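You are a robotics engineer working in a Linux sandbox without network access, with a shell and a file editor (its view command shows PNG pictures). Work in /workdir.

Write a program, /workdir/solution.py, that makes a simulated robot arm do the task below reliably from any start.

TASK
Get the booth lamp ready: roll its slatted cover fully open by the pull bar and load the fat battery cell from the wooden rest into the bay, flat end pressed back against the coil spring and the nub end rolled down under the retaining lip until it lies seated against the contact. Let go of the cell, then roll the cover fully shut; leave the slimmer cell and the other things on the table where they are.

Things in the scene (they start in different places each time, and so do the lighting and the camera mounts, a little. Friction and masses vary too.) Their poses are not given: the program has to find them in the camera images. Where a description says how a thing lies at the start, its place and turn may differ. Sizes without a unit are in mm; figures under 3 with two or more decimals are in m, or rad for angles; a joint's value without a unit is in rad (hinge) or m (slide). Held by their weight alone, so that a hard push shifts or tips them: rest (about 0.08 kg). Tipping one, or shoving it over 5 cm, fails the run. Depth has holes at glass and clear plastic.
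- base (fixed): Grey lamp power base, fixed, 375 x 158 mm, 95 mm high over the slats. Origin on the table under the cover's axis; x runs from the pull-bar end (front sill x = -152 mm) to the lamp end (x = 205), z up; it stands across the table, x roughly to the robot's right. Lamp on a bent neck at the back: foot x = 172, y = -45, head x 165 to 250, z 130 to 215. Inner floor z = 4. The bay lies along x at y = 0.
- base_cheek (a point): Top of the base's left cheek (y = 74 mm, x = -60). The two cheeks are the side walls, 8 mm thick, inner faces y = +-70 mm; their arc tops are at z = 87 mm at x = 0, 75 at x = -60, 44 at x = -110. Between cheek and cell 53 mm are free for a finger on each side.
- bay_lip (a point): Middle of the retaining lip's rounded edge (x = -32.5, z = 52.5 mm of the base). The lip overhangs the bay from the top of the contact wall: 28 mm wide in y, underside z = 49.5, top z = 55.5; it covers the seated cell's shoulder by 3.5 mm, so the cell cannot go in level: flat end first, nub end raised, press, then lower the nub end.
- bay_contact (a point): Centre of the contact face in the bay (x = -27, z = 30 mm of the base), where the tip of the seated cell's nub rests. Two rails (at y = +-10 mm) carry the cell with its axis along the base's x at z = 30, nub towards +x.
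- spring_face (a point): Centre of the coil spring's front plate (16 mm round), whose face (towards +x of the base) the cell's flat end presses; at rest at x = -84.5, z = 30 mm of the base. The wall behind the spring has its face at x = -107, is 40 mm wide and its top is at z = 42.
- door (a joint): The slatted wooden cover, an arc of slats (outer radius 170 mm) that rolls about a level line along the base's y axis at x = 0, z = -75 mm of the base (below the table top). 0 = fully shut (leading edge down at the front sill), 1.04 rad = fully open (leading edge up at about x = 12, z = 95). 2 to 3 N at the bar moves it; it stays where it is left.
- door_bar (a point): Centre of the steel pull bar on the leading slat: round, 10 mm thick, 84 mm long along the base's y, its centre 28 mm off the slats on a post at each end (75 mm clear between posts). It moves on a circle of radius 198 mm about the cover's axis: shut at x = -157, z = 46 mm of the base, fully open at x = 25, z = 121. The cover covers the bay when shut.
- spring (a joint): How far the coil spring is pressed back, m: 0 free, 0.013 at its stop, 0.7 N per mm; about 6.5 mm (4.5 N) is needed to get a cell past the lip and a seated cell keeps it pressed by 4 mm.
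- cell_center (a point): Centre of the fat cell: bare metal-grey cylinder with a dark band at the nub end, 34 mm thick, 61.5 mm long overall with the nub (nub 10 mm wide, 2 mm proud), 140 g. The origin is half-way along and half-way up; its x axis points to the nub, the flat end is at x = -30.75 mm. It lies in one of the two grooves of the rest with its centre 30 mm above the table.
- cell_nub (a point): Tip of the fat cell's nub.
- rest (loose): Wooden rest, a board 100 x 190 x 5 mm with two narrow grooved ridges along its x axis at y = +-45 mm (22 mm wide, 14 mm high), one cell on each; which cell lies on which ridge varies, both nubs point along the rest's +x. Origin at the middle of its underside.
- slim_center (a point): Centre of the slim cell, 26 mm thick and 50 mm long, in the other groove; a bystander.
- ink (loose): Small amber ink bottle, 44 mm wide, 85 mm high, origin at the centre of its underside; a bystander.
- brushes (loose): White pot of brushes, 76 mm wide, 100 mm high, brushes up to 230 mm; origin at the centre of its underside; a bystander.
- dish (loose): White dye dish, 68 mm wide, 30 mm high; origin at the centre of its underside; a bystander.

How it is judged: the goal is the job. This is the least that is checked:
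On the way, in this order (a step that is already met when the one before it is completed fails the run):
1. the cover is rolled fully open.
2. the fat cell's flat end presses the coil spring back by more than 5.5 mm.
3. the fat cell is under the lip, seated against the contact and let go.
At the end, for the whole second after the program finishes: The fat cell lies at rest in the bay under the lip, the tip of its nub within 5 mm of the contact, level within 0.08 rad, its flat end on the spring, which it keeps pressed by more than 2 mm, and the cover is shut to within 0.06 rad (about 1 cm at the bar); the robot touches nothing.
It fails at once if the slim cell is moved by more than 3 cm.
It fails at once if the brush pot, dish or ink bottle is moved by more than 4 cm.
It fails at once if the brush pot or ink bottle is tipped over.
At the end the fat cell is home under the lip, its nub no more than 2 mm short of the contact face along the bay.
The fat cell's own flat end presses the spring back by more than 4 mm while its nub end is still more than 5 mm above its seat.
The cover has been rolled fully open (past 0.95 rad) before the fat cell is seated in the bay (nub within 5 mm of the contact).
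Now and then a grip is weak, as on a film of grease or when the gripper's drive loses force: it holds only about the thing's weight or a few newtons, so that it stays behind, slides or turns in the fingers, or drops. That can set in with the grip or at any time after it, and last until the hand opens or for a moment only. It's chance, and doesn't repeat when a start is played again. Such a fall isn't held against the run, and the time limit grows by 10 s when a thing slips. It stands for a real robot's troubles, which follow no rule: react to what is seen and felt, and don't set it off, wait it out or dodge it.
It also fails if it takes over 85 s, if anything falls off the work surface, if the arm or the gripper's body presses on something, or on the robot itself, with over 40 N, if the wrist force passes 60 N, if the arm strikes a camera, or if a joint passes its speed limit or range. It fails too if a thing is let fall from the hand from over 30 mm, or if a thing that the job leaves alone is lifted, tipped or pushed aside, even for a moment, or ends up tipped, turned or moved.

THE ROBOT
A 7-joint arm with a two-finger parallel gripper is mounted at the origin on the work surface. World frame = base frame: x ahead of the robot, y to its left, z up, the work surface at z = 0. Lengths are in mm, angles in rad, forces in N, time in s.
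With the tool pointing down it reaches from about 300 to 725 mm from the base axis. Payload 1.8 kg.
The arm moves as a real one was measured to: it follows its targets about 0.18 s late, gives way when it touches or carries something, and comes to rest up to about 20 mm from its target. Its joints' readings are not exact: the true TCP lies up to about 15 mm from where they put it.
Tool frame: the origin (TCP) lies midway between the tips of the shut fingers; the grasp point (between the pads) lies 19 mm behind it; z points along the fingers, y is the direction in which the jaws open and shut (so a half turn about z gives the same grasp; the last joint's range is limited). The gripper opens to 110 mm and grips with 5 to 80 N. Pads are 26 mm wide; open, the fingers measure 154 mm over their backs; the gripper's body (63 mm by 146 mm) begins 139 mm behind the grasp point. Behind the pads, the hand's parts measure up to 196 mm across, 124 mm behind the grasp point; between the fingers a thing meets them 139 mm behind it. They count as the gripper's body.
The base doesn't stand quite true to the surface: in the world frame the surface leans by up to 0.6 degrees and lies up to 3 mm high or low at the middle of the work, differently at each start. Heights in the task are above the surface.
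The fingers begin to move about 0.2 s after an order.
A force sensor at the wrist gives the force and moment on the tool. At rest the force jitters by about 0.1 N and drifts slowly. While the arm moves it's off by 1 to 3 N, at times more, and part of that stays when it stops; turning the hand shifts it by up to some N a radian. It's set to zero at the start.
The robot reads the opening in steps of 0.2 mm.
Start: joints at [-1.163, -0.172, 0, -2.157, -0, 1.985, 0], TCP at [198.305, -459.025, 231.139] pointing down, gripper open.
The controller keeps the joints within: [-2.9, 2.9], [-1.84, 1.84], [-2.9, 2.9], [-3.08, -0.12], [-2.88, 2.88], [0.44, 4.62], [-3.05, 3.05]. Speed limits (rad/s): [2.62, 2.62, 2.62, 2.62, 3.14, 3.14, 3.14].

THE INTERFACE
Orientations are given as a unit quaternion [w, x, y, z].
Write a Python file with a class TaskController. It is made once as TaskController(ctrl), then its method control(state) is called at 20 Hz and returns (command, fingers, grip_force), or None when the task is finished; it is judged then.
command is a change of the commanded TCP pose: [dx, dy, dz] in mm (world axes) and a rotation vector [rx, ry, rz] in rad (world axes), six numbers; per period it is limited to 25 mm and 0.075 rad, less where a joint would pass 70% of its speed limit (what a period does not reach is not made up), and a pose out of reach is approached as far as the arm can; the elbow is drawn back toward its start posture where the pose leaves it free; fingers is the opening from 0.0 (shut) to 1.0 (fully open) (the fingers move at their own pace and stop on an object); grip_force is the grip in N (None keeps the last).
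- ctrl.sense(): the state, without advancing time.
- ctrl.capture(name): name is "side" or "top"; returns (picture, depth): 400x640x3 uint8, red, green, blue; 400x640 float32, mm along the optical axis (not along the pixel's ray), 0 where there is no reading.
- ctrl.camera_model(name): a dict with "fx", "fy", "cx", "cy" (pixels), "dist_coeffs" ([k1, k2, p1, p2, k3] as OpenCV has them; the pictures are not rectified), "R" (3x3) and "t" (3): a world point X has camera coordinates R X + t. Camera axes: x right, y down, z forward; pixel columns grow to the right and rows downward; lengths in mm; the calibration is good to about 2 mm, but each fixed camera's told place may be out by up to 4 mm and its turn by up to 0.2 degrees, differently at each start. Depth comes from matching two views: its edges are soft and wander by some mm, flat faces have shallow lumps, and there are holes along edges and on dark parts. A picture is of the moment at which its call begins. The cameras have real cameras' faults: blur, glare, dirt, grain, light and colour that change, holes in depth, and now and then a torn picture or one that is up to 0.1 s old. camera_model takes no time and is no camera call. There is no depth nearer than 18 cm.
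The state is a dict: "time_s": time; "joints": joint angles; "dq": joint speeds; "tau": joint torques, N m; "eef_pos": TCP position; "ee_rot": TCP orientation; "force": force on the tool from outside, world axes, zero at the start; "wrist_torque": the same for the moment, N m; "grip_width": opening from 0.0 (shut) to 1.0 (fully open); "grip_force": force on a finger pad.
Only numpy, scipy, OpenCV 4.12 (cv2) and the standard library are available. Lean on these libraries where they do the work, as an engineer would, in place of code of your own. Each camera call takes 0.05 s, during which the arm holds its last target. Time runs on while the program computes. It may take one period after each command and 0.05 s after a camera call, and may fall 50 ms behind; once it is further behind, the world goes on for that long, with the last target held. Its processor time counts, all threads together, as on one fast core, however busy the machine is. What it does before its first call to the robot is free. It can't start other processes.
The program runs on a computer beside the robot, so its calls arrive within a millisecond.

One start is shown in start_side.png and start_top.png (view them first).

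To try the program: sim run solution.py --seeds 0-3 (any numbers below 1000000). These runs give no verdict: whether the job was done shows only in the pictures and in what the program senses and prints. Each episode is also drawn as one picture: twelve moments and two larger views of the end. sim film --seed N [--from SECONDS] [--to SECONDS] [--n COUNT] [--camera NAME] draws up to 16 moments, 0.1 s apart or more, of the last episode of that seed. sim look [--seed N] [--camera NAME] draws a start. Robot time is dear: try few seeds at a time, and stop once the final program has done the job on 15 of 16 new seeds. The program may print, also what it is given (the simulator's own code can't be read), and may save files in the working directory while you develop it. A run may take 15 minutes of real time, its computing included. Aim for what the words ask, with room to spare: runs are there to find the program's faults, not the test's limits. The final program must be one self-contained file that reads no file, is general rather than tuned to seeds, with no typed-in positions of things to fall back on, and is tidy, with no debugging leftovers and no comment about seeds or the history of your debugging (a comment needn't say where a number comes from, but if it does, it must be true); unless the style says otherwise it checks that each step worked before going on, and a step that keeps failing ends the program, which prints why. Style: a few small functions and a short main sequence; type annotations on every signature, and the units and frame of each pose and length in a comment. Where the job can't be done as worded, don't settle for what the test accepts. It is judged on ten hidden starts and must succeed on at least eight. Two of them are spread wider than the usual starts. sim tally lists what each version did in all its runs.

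View /workdir/start_side.png

View /workdir/start_top.png

```bash
cd /workdir; ls -la; sim --help; sim run --help; sim film --help; sim look --help; nproc; python3 -c "import numpy, scipy, cv2; print(numpy.__version__, scipy.__version__, cv2.__version__)"; python3 -c "import matplotlib"
```

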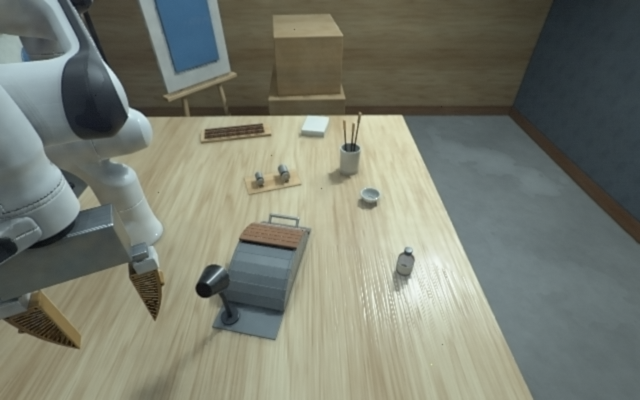

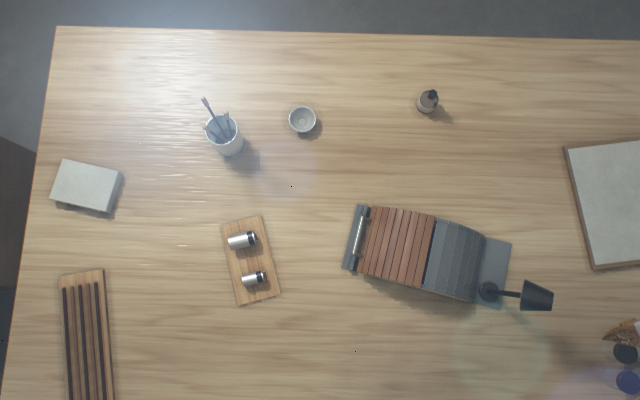

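```text
total 580
drwxr-xr-x  3 agent agent   4096 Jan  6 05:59 .
drwxr-xr-x 23 root  root    4096 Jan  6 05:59 ..
drwxr-xr-x  2 agent agent   4096 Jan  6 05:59 pics
-rw-r--r--  1 agent agent 275324 Jan  1  1970 start_side.png
-rw-r--r--  1 agent agent 299152 Jan  1  1970 start_top.png
usage: sim [-h] {run,look,film,tally} ...

positional arguments:
  {run,look,film,tally}

options:
  -h, --help            show this help message and exit
usage: sim run [-h] [--seeds SEEDS] [--film] program

positional arguments:
  program

options:
  -h, --help     show this help message and exit
  --seeds SEEDS
  --film
usage: sim film [-h] [--seed SEED] [--from START] [--to STOP] [--n N]
                [--camera CAMERA]

options:
  -h, --help       show this help message and exit
  --seed SEED
  --from START
  --to STOP
  --n N
  --camera CAMERA
usage: sim look [-h] [--seed SEED] [--camera CAMERA]

options:
  -h, --help       show this help message and exit
  --seed SEED
  --camera CAMERA
4
2.3.5 1.16.1 4.12.0
Traceback (most recent call last):
  File "<string>", line 1, in <module>
    import matplotlib
ModuleNotFoundError: No module named 'matplotlib'
```

```bash
cd /workdir; mkdir -p dev data; cat > dev/grab.py <<'E'
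import numpy as np, pickle, time, os
class TaskController:
    def __init__(s, ctrl):
        s.c=ctrl
    def control(s, st):
        d={'state':st}
        for n in ('top','side'):
            d[n]=[s.c.capture(n) for _ in range(3)]
            d[n+'_m']=s.c.camera_model(n)
        k=len([f for f in os.listdir('/workdir/data') if f.startswith('g')])
        pickle.dump(d,open('/workdir/data/g%d_%d.pkl'%(k,int(abs(d['top_m']['t'][0])*1000)),'wb'))
        print(st, d['top_m'], d['side_m'])
        return None
E
time sim run dev/grab.py --seeds 0-1; ls data pics; sim look --seed 2; sim tally
```

```text
seed 0: ran (1.6 s)
  peaks (forces smoothed over 0.04 s; joint_speed as a share of its limit): {'wrist_N': 0.04, 'joint_speed': 0.0}
  printed:
    {'time_s': 0.0, 'joints': array([-1.16300822e+00, -1.72900989e-01,  1.52124741e-05, -2.16014239e+00,
           -1.92944482e-07,  1.98522735e+00,  1.49914178e-05]), 'dq': array([-0.00078674, -0.00057445, -0.00042818, -0.00028722,  0.00041574,
            0.00102639,  0.0006693 ]), 'tau': array([-8.35672950e-02, -2.69940546e+01, -2.46550398e-01,  2.54814609e+01,
            7.60326403e-01,  2.73304342e+00,  1.94743905e-02]), 'eef_pos': array([ 197.80316707, -457.85543694,  230.12159516]), 'ee_rot': array([-5.51958826e-04,  8.35637011e-01, -5.49281141e-01, -8.42281111e-04]), 'force': array([0., 0., 0.]), 'wrist_torque': array([-0.00312758, -0.00202303, -0.00470438]), 'grip_force': 0.0, 'grip_width': 1.0} {'fx': 489.59, 'fy': 489.59, 'cx': 316.41, 'cy': 177.19, 'dist_coeffs': array([0., 0., 0., 0., 0.]), 'R': array([[ 0.02450132, -0.99969785, -0.00197129],
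           [-0.98006123, -0.02363103, -0.19728546],
           [ 0.19717926,  0.00676574, -0.9803441 ]]), 't': array([  99.84225476,  558.19496818, 1082.05185199])} {'fx': 352.43333333333334, 'fy': 352.43333333333334, 'cx': 319.5, 'cy': 199.5, 'dist_coeffs': array([-0.05,  0.06,  0.  ,  0.  ,  0.  ]), 'R': array([[ 0.99763996, -0.06776144, -0.01108603],
           [-0.05050834, -0.61486758, -0.78701128],
           [ 0.04651258,  0.78571384, -0.61683899]]), 't': array([-553.69123302,  126.80520478, 1065.26311423])}
seed 1: ran (1.6 s)
  peaks (forces smoothed over 0.04 s; joint_speed as a share of its limit): {'wrist_N': 0.06, 'joint_speed': 0.0}
  printed:
    {'time_s': 0.0, 'joints': array([-1.16299853e+00, -1.72893049e-01,  1.93831085e-07, -2.16015265e+00,
            2.60714431e-06,  1.98525047e+00, -3.98388171e-06]), 'dq': array([-8.57363981e-04, -1.41161672e-05,  1.10864769e-03,  2.32869363e-04,
            1.48031536e-04,  8.41415506e-04,  9.71830149e-04]), 'tau': array([ 1.89055516e-01, -2.70335260e+01,  8.15440248e-02,  2.55020008e+01,
            8.03323143e-01,  2.73657665e+00,  1.88318182e-02]), 'eef_pos': array([ 197.8029297 , -457.85863495,  230.11480925]), 'ee_rot': array([-5.52769915e-04,  8.35640513e-01, -5.49275818e-01, -8.38808921e-04]), 'force': array([0., 0., 0.]), 'wrist_torque': array([ 0.00464233, -0.01062143,  0.00314246]), 'grip_force': 0.0, 'grip_width': 1.0} {'fx': 489.59, 'fy': 489.59, 'cx': 316.41, 'cy': 177.19, 'dist_coeffs': array([0., 0., 0., 0., 0.]), 'R': array([[-0.12454329, -0.99221336,  0.00127424],
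           [-0.97287987,  0.12186405, -0.19660598],
           [ 0.19491979, -0.02572564, -0.98048175]]), 't': array([ 172.89624944,  543.78018808, 1067.78515545])} {'fx': 352.43333333333334, 'fy': 352.43333333333334, 'cx': 319.5, 'cy': 199.5, 'dist_coeffs': array([-0.05,  0.06,  0.  ,  0.  ,  0.  ]), 'R': array([[ 0.99951405, -0.02784572, -0.01400976],
           [-0.02808677, -0.60958114, -0.79222596],
           [ 0.01352002,  0.79223447, -0.61006701]]), 't': array([-543.09563437,  124.42026734, 1079.2489078 ])}
2 run
data:
g0_99842.pkl
g1_172896.pkl

pics:
picture: /workdir/pics/look_1.png
version 1, dev/grab.py: 2 runs, on seeds 0-1; peak wrist force 0 N, highest fall 0 mm, largest shift of a thing to be left alone 0 mm
The program as it stands hasn't run.

real	0m19.430s
user	0m0.099s
sys	0m0.015s
```

```bash
cd /workdir; sed -i 's/print(st.*/pass/' dev/grab.py; sim run dev/grab.py --seeds 2-11 | tail -3; ls data; cat > dev/m.py <<'E'
import pickle,glob,cv2,numpy as np
fs=sorted(glob.glob('data/g*.pkl'),key=lambda f:int(f[6:].split('_')[0]))
for n in('top','side'):
    ims=[pickle.load(open(f,'rb'))[n][0][0][...,::-1] for f in fs]
    cv2.imwrite('pics/all_%s.png'%n,np.vstack([np.hstack(ims[i:i+3]) for i in range(0,12,3)]))
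d=pickle.load(open(fs[0],'rb'))
E
python3 dev/m.py
```

View /workdir/pics/all_top.png

View /workdir/pics/all_side.png

View /workdir/pics/look_1.png

```text
seed 11: ran (1.6 s)
  peaks (forces smoothed over 0.04 s; joint_speed as a share of its limit): {'wrist_N': 0.05, 'joint_speed': 0.0}
10 run
g0_99842.pkl
g10_85294.pkl
g11_133864.pkl
g1_172896.pkl
g2_53358.pkl
g3_106950.pkl
g4_101404.pkl
g5_118066.pkl
g6_116976.pkl
g7_68960.pkl
g8_104602.pkl
g9_60767.pkl
```

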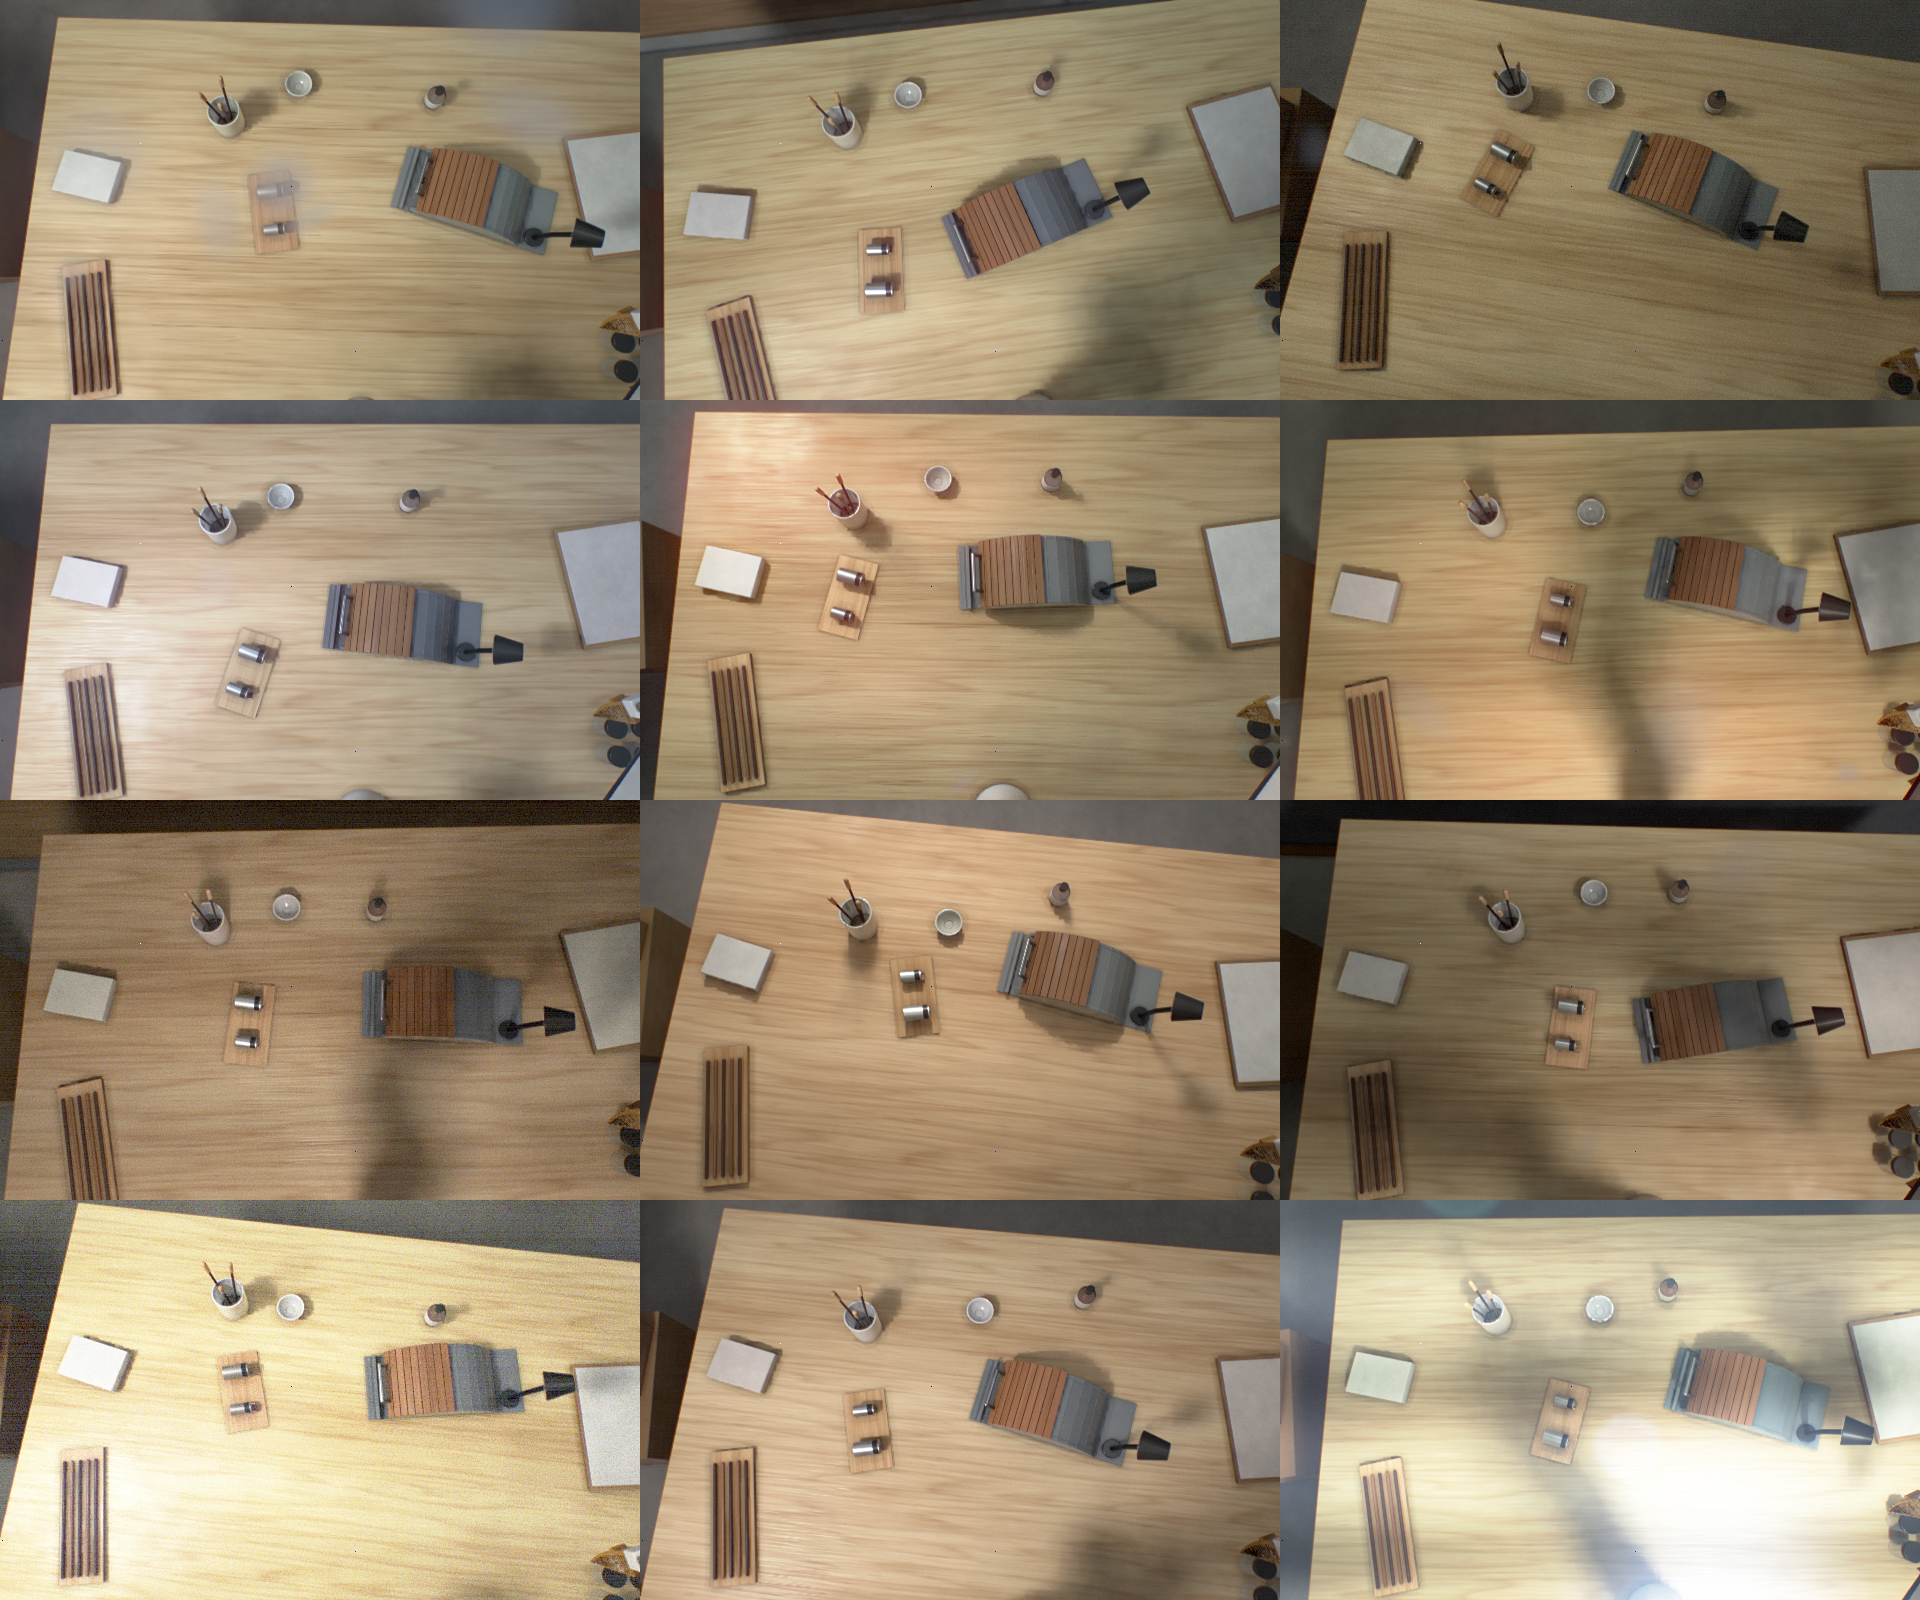

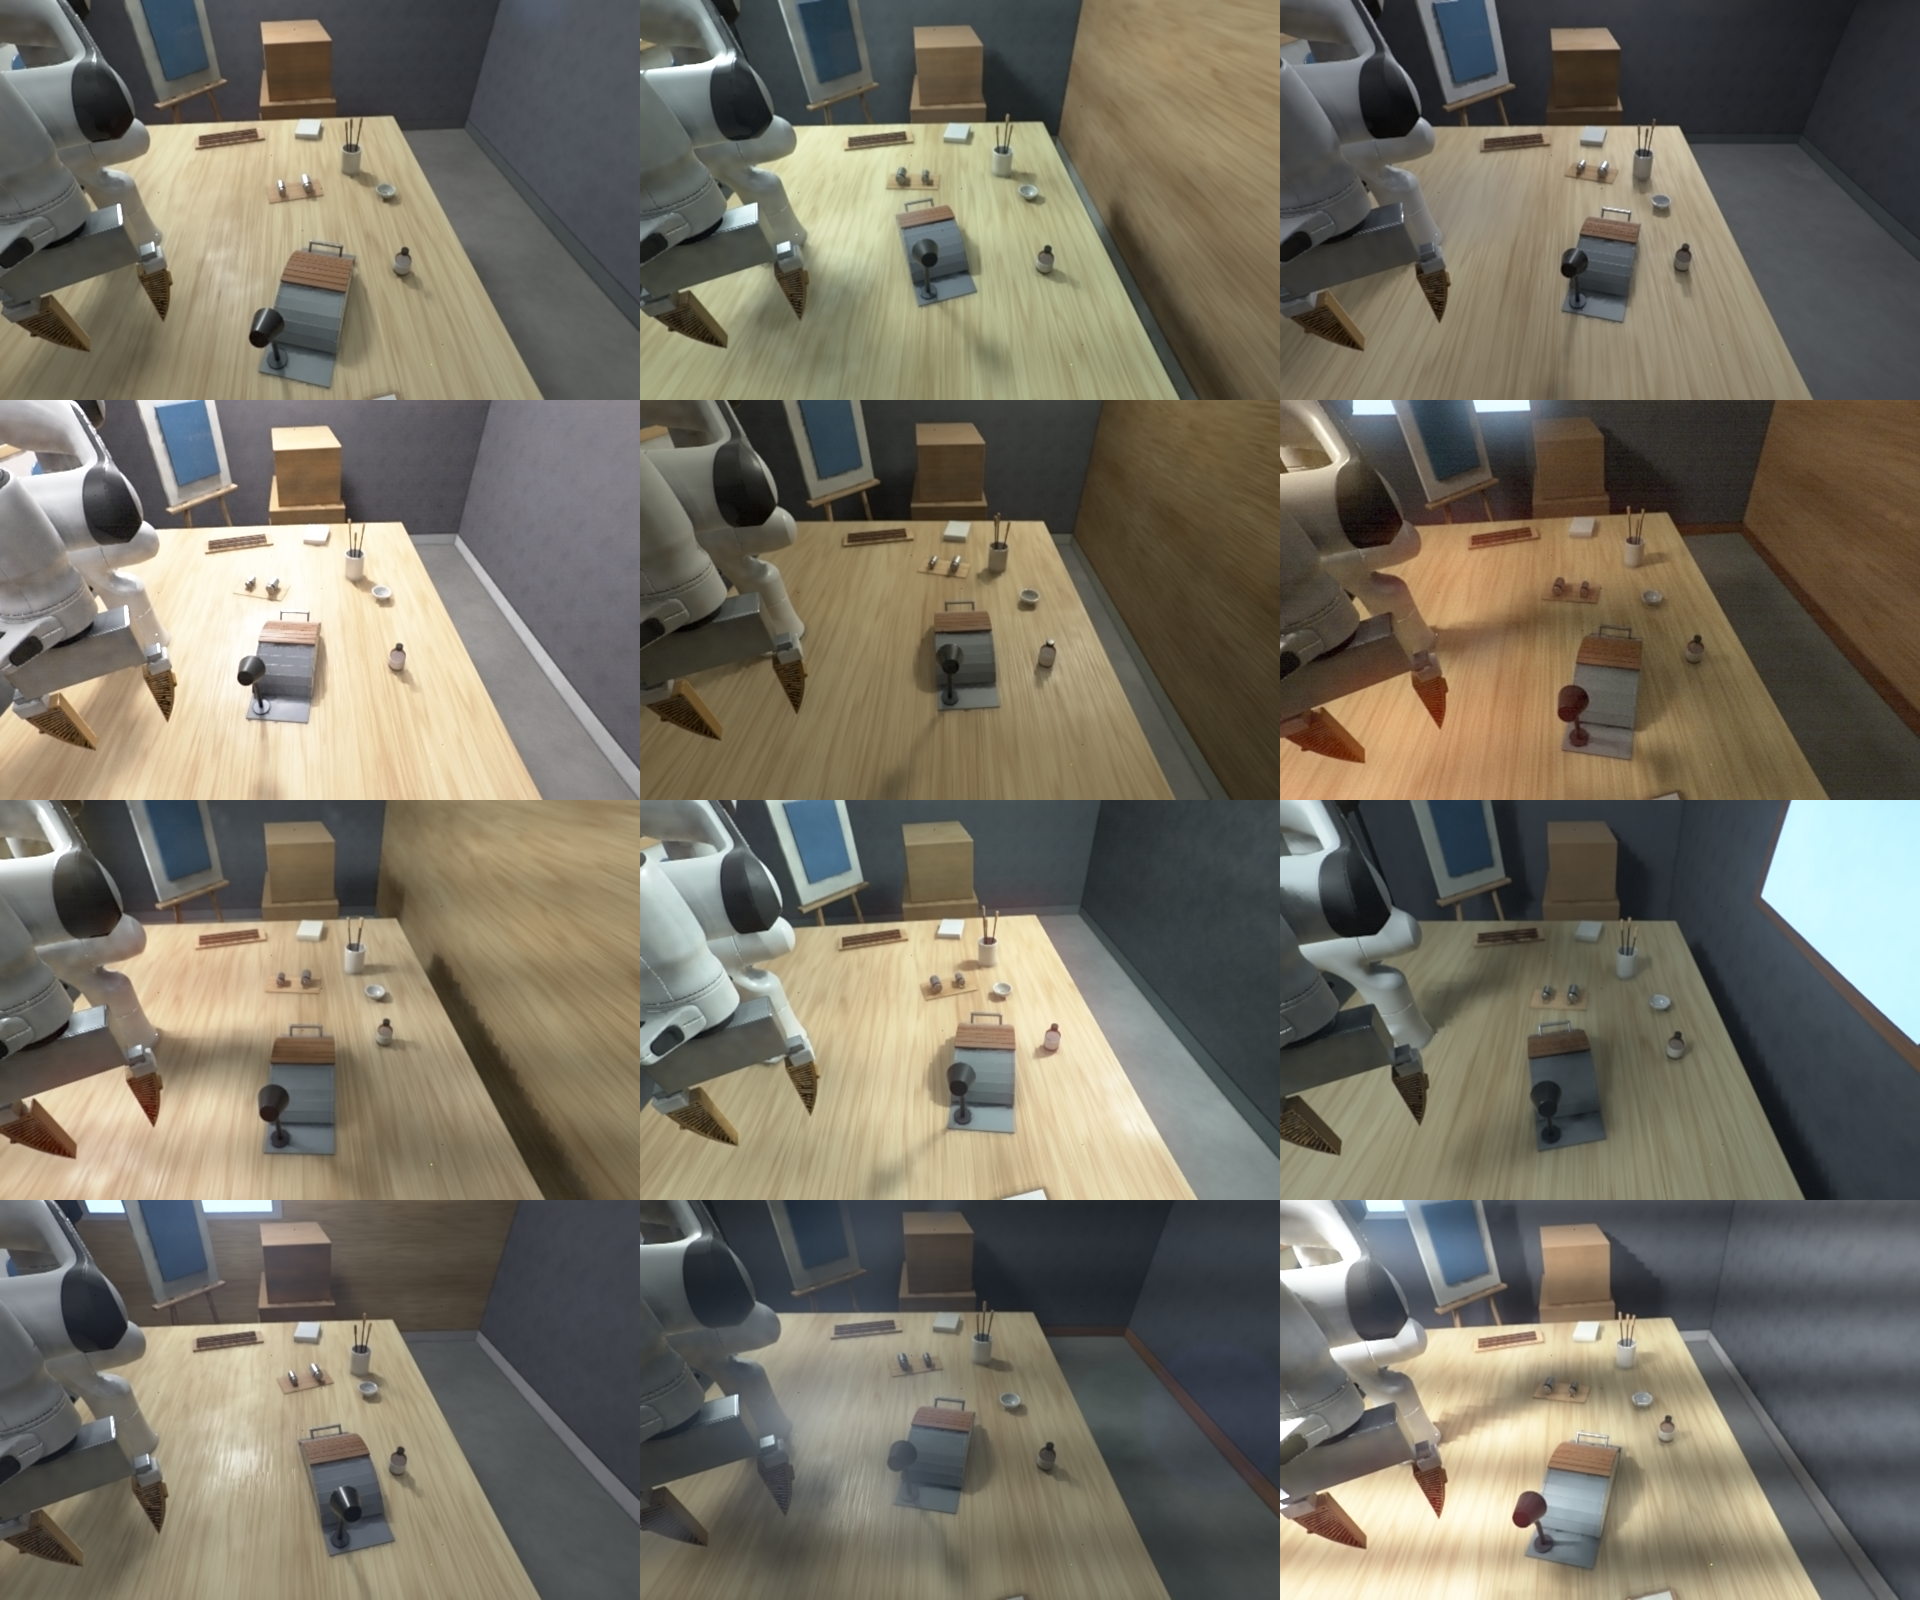

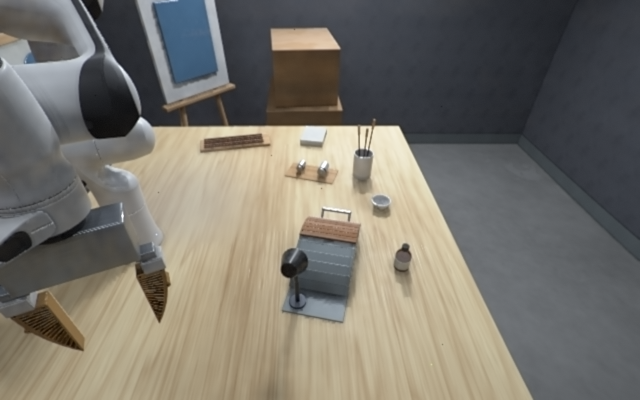

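```bash
cd /workdir; cat > dev/common.py <<'E'
import pickle,glob,cv2,numpy as np
fs=sorted(glob.glob('/workdir/data/g*.pkl'),key=lambda f:int(f.split('/')[-1][1:].split('_')[0]))
def cloud(dep,m):
    v,u=np.mgrid[:400,:640]
    K=np.array([[m['fx'],0,m['cx']],[0,m['fy'],m['cy']],[0,0,1]])
    n=cv2.undistortPoints(np.stack([u,v],-1).reshape(-1,1,2).astype(float),K,m['dist_coeffs']).reshape(400,640,2)
    P=np.dstack([n,np.ones((400,640))])*dep[...,None]
    return (P-m['t'])@m['R']
E
cat > dev/m.py <<'E'
from common import *
rows=[]
for i in (0,1,9):
    d=pickle.load(open(fs[i],'rb'))
    r=[]
    for n in ('top','side'):
        W=cloud(d[n][0][1],d[n+'_m']); print(n,-d[n+'_m']['R'].T@d[n+'_m']['t'])
        z=W[...,2]; im=cv2.applyColorMap(np.clip((z+10)*2,0,255).astype(np.uint8),cv2.COLORMAP_TURBO); im[d[n][0][1]==0]=0
        a,b=d[n][0][1],d[n][1][1]; ok=(a>0)&(b>0); print(np.median(abs(a-b)[ok]), np.percentile(abs(a-b)[ok],90))
        r.append(cv2.resize(im[100:320,190:620] if n=='top' else im[140:360,100:530],None,fx=2.3,fy=2.3,interpolation=0))
    rows.append(np.hstack(r))
cv2.imwrite('pics/d.png',np.vstack(rows))
E
python3 dev/m.py
```

View /workdir/pics/d.png

```text
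top [ 331.26079617  105.68192522 1171.10372057]
2.892395 7.60487
side [ 509.24108702 -796.54247695  750.75471475]
2.66333 12.998486
top [ 342.4334034   132.75217062 1153.63398427]
2.8304443 7.3709717
side [ 531.73481822 -794.29682446  749.37448163]
2.3127747 9.931824
top [ 353.17518138  110.03207402 1168.55813293]
3.0544434 8.485741
side [ 506.78088548 -769.36338988  754.91362678]
2.7019348 12.933575
```

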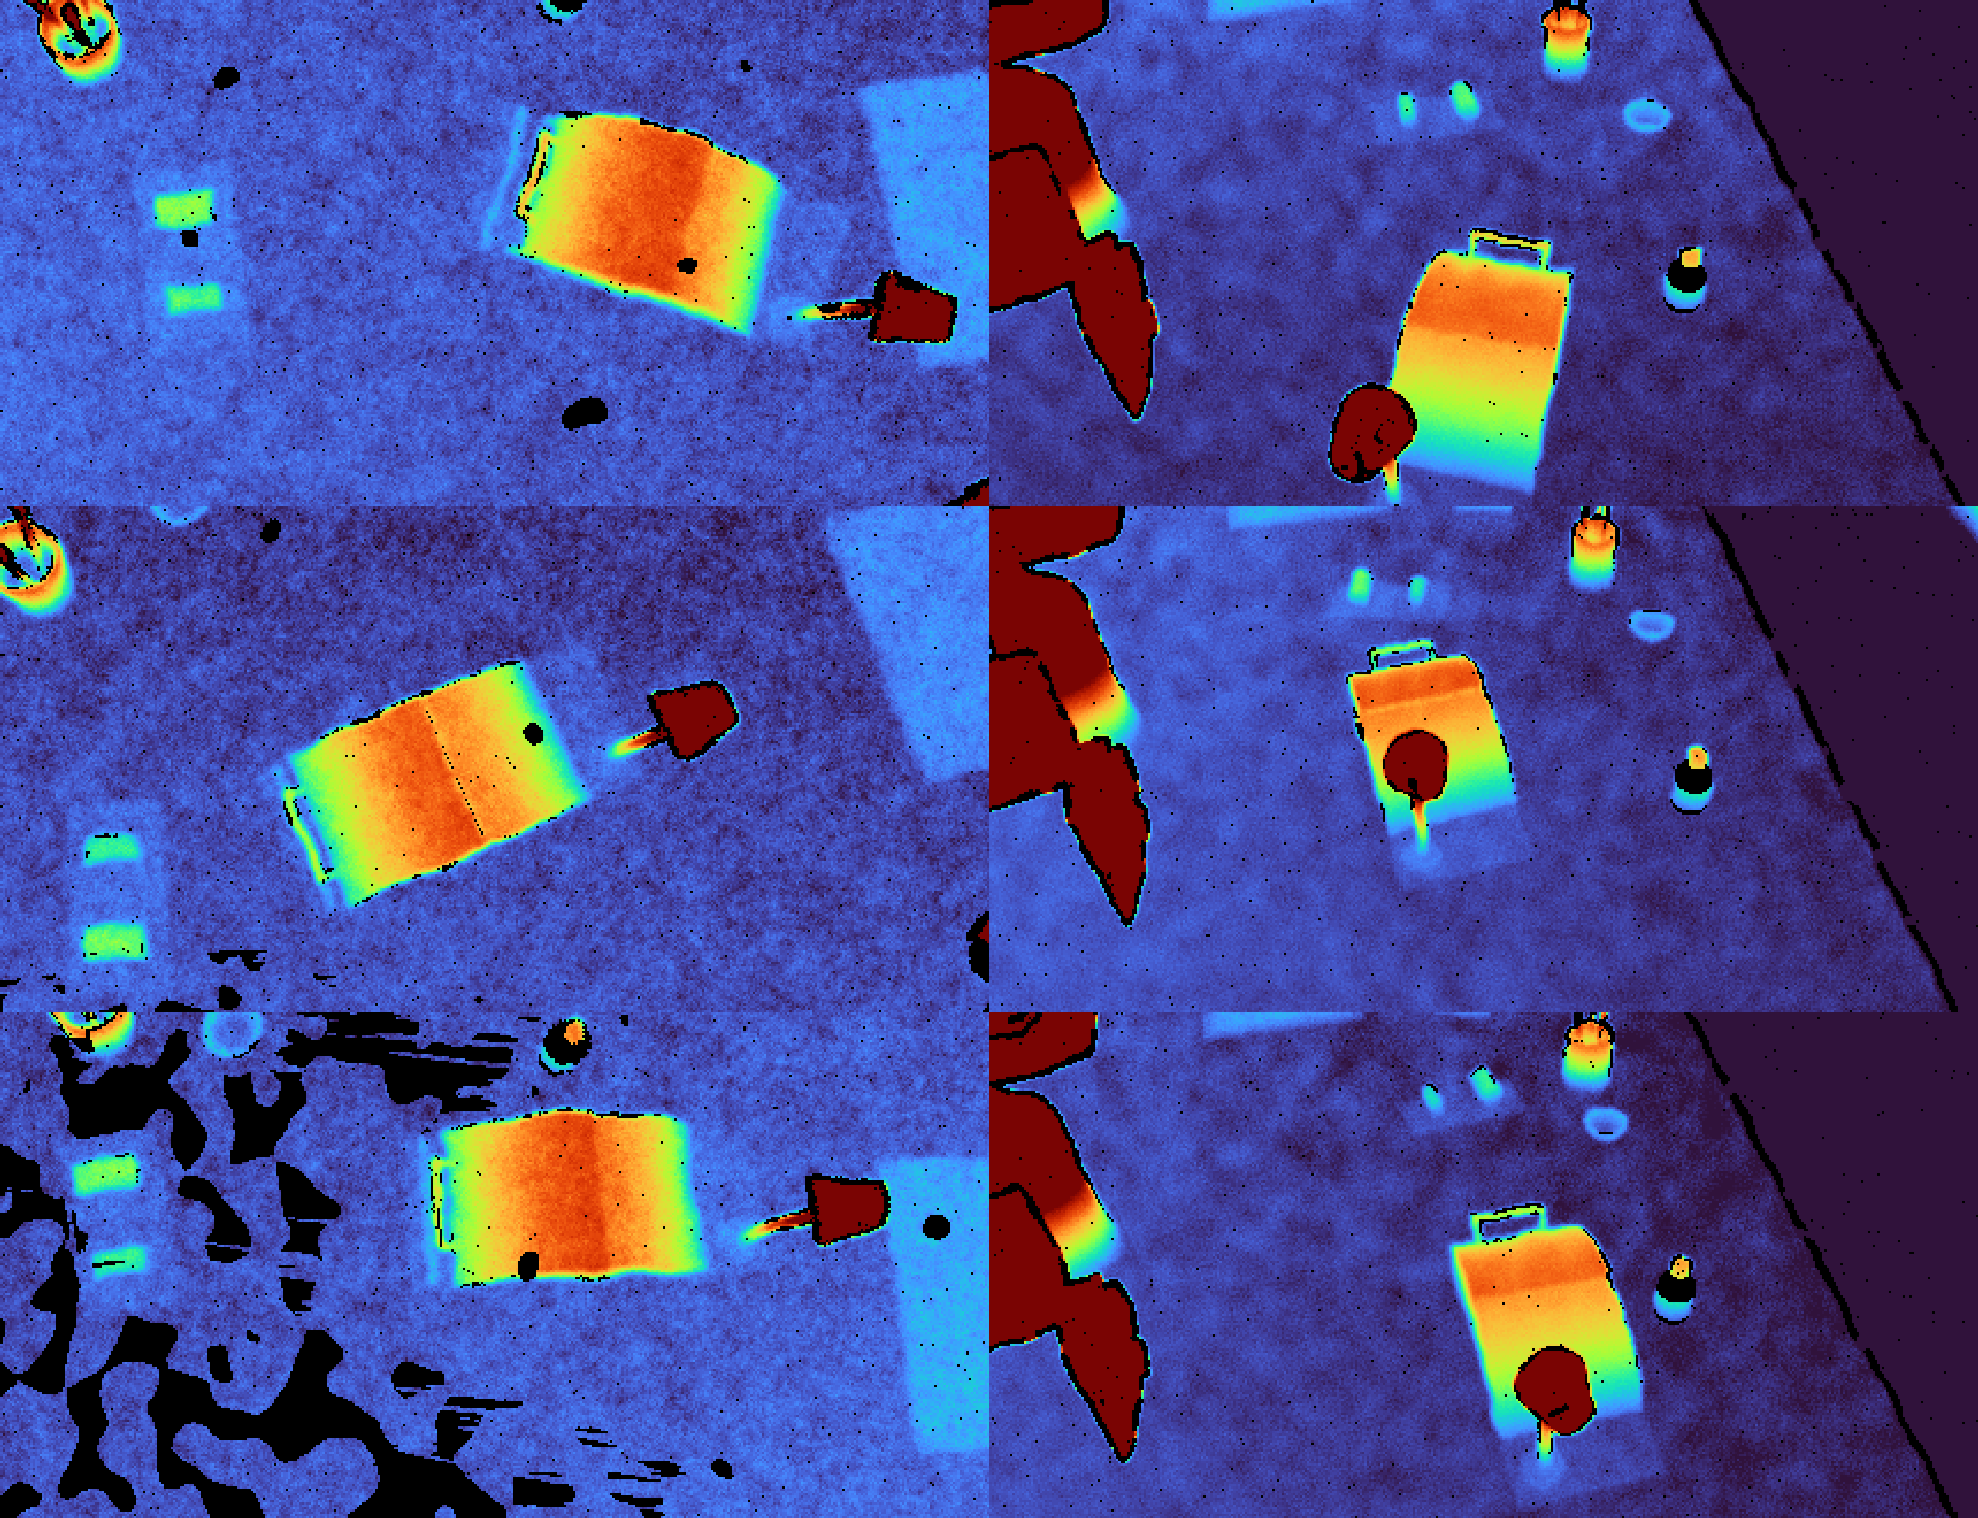

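```bash
cd /workdir; cat > dev/m.py <<'E'
from common import *
from scipy import ndimage as ndi
rows=[]
for f in fs:
    d=pickle.load(open(f,'rb')); m=d['top_m']
    D=np.stack([c[1] for c in d['top']]); dep=D.sum(0)/np.maximum((D>0).sum(0),1)
    W=cloud(dep,m); ok=(dep>0)&(abs(W[...,2])<20)&(W[...,0]>250)&(W[...,0]<800)&(abs(W[...,1])<450)
    P=W[ok]
    for t in (20,8,5,5):
        A=np.c_[P[:,:2],np.ones(len(P))]; co=np.linalg.lstsq(A,P[:,2],rcond=None)[0]; r=P[:,2]-A@co; P=P[abs(r)<t]
    print(co, r.std(), co@[500,0,1])
    h=W[...,2]-W[...,0]*co[0]-W[...,1]*co[1]-co[2]; h[dep==0]=0
    lab,n=ndi.label(h>25)
    c=[ndi.center_of_mass(lab==i) for i in range(1,n+1) if 150<(lab==i).sum()<500 and 30<np.percentile(h[lab==i],90)<52 and 100<W[lab==i][:,1].mean()<400 and W[lab==i][:,0].mean()<680]
    print([ (W[int(a),int(b)].round()) for a,b in c])
    v,u=np.mean(c,0).astype(int)
    im=np.mean([c[0] for c in d['top']],0).astype(np.uint8)[v-45:v+45,u-35:u+35,::-1]
    hh=cv2.applyColorMap(np.clip((h+5)*4.5,0,255).astype(np.uint8),cv2.COLORMAP_TURBO)[v-45:v+45,u-35:u+35]
    rows.append(cv2.resize(np.hstack([im,hh]),None,fx=3.5,fy=3.5,interpolation=0))
cv2.imwrite('pics/d.png',np.vstack([np.hstack(rows[i:i+4]) for i in (0,4,8)]))
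E
python3 dev/m.py
```

View /workdir/pics/d.png

```text
[-2.59886529e-03  4.87488453e-03  3.94500952e+00] 1.9348610694854091 2.6455768727239186
[array([523., 223.,  52.]), array([436., 210.,  44.])]
[-9.34930104e-03  3.38111559e-03  4.07593709e+00] 1.9262736964069445 -0.59871342656814
[array([425., 304.,  37.]), array([334., 304.,  49.])]
[0.00208238 0.00744321 0.37277457] 1.932003253415347 1.4139656539803829
[array([577., 362.,  49.]), array([494., 394.,  44.])]
[-0.00175516  0.00884289  0.94317896] 1.98552109428464 0.06559909015227816
[array([377., 253.,  47.]), array([294., 284.,  41.])]
[ 8.36215584e-03 -7.77069643e-05 -4.07208622e+00] 1.976357511600733 0.10899169989290858
[array([537., 360.,  46.]), array([451., 378.,  37.])]
[-7.01422475e-03 -7.93776286e-04  2.82782339e+00] 1.960901761906969 -0.6792889832166322
[array([530., 191.,  35.]), array([440., 204.,  47.])]
[-6.16663470e-03 -2.79673893e-04  8.72296838e+00] 1.892540115469736 5.639651033907147
[array([520., 262.,  52.]), array([430., 269.,  45.])]
[ 0.0068042   0.00716609 -5.55272991] 1.9116604275155578 -2.1506291895116507
[array([560., 239.,  35.]), array([470., 215.,  45.])]
[-4.40407952e-03 -2.31088914e-03  4.60127948e+00] 1.966422463695834 2.3992397193836905
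[array([487., 178.,  47.]), array([401., 187.,  41.])]
[-5.29255069e-03 -4.45703044e-03  4.92931277e+00] 2.068051964651927 2.2830374218261276
[array([569., 317.,  47.]), array([485., 292.,  40.])]
[-0.00963735  0.00729231  4.73149289] 1.9488236110128125 -0.08718428365969366
[array([467., 348.,  38.]), array([382., 330.,  50.])]
[ 2.06826314e-03 -3.03412861e-03 -7.57524870e+00] 2.0649872105108713 -6.541117133207554
[array([482., 209.,  28.]), array([397., 229.,  37.])]
```

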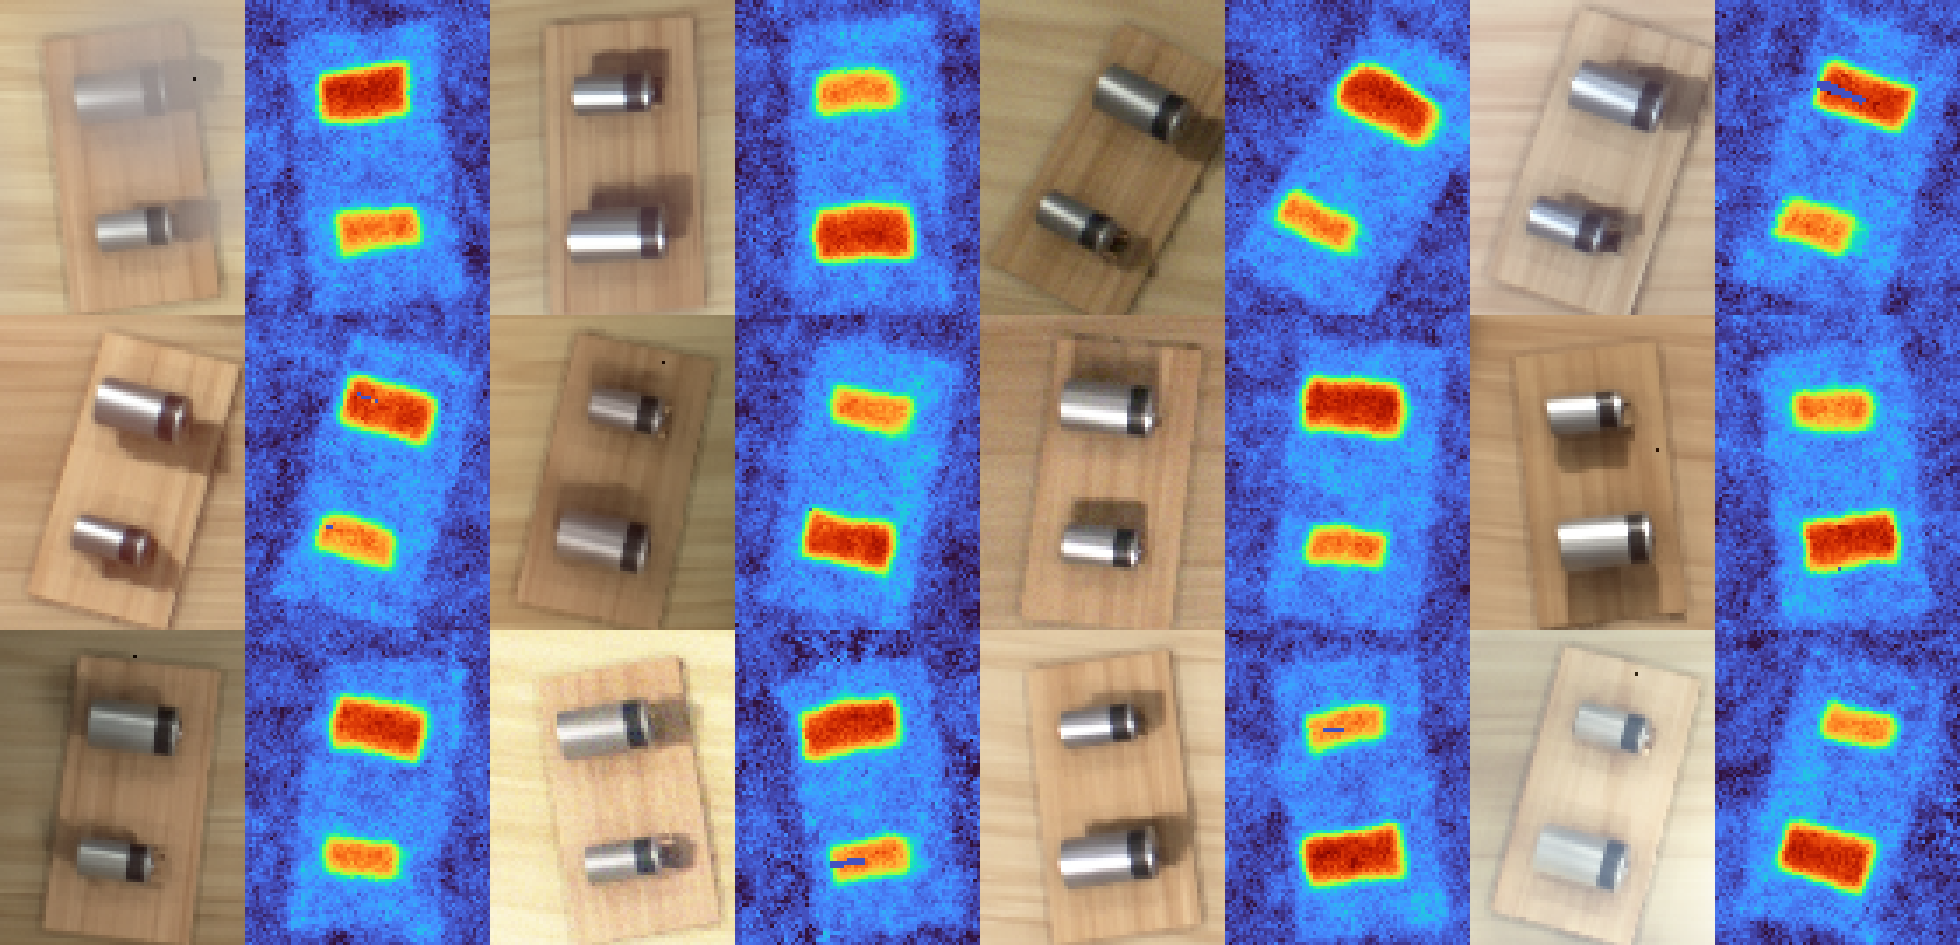

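```bash
cd /workdir; cat > dev/m.py <<'E'
from common import *
from scipy import ndimage as ndi, optimize as opt
allp=[]
for f in fs:
    d=pickle.load(open(f,'rb')); m=d['top_m']
    D=np.stack([c[1] for c in d['top']]); dep=D.sum(0)/np.maximum((D>0).sum(0),1)
    W=cloud(dep,m); ok=(dep>0)&(abs(W[...,2])<20)&(W[...,0]>250)&(W[...,0]<800)&(abs(W[...,1])<450)
    P=W[ok]
    for t in (20,8,5,5):
        A=np.c_[P[:,:2],np.ones(len(P))]; co=np.linalg.lstsq(A,P[:,2],rcond=None)[0]; r=P[:,2]-A@co; P=P[abs(r)<t]
    h=W[...,2]-W[...,0]*co[0]-W[...,1]*co[1]-co[2]; h[dep==0]=0
    lab,n=ndi.label((h>50)&(h<105)); k=np.argmax(np.bincount(lab.ravel())[1:])+1
    Q=np.c_[W[lab==k][:,:2],h[lab==k]]
    c=Q[:,:2].mean(0); e=np.linalg.svd(Q[:,:2]-c,full_matrices=False)[2][0]; e*=-np.sign(e[1]); yaw=np.arctan2(e[1],e[0])
    def loc(p,Q): 
        e=np.array([np.cos(p[2]),np.sin(p[2])]); q=Q[:,:2]-p[:2]; return np.c_[q@e,q@[-e[1],e[0]],Q[:,2]]
    def res(p):
        L=loc(np.r_[c+p[0]*e,p[1]],Q); s=(abs(L[:,1])<60); return (np.hypot(L[:,0],L[:,2]+75)-np.where(L[:,0]<15,p[2],p[3]))*s
    r=opt.least_squares(res,[0,yaw,170,162],loss='soft_l1',f_scale=2)
    p=np.r_[c+r.x[0]*e,r.x[1]]; L=loc(p,Q); print(p.round(3),r.x[2:].round(1),np.percentile(L[:,1],[2,5,95,98]).round(1))
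    allp.append(loc(p,np.c_[W[dep>0][:,:2],h[dep>0]]))
A=np.vstack(allp)
im=np.zeros((1500,1800),np.uint8)
def put(x,y,oy):
    H=np.histogram2d(y,x,bins=[np.arange(0,750)/3.6-20,np.arange(0,1801)/3.6-220])[0]
    im[oy:oy+749]=np.clip(H*50,0,255)[::-1]
s=abs(A[:,1])<30; put(A[s,0],A[s,2],0)
s=(A[:,0]>-60)&(A[:,0]<-20); put(A[s,1],A[s,2],750)
cv2.imwrite('pics/d.png',im)
E
python3 dev/m.py
```

View /workdir/pics/d.png

```text
[ 522.499 -248.289   -1.845] [169.3 162.8] [-74.1 -71.3  73.2  80.1]
[451.453 -31.664  -1.326] [168.2 161.4] [-73.8 -69.1  69.9  75.7]
[567.745 -73.369  -1.819] [169.5 161.1] [-73.4 -70.7  72.8  79.2]
[444.889 -83.223  -1.711] [168.4 161.8] [-74.1 -69.6  69.8  76.2]
[550.56 -63.99  -1.53] [169.2 161.5] [-74.1 -70.3  71.3  77.7]
[ 565.65  -191.231   -1.837] [168.9 163.2] [-74.  -71.3  72.7  79.5]
[ 502.786 -168.168   -1.652] [168.8 162.5] [-73.9 -70.4  71.   77. ]
[ 595.443 -144.429   -1.723] [169.2 162.9] [-72.7 -70.7  72.9  80.6]
[ 463.97  -151.238   -1.411] [169. 161.] [-73.9 -69.2  70.4  75.8]
[ 595.314 -161.753   -1.423] [169.1 160.9] [-74.2 -70.5  72.2  78.6]
[512.087 -78.946  -1.777] [169.5 161.9] [-73.7 -70.2  71.8  78.1]
[ 494.73  -211.739   -1.868] [169.1 162.5] [-74.4 -71.2  71.4  78.1]
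```

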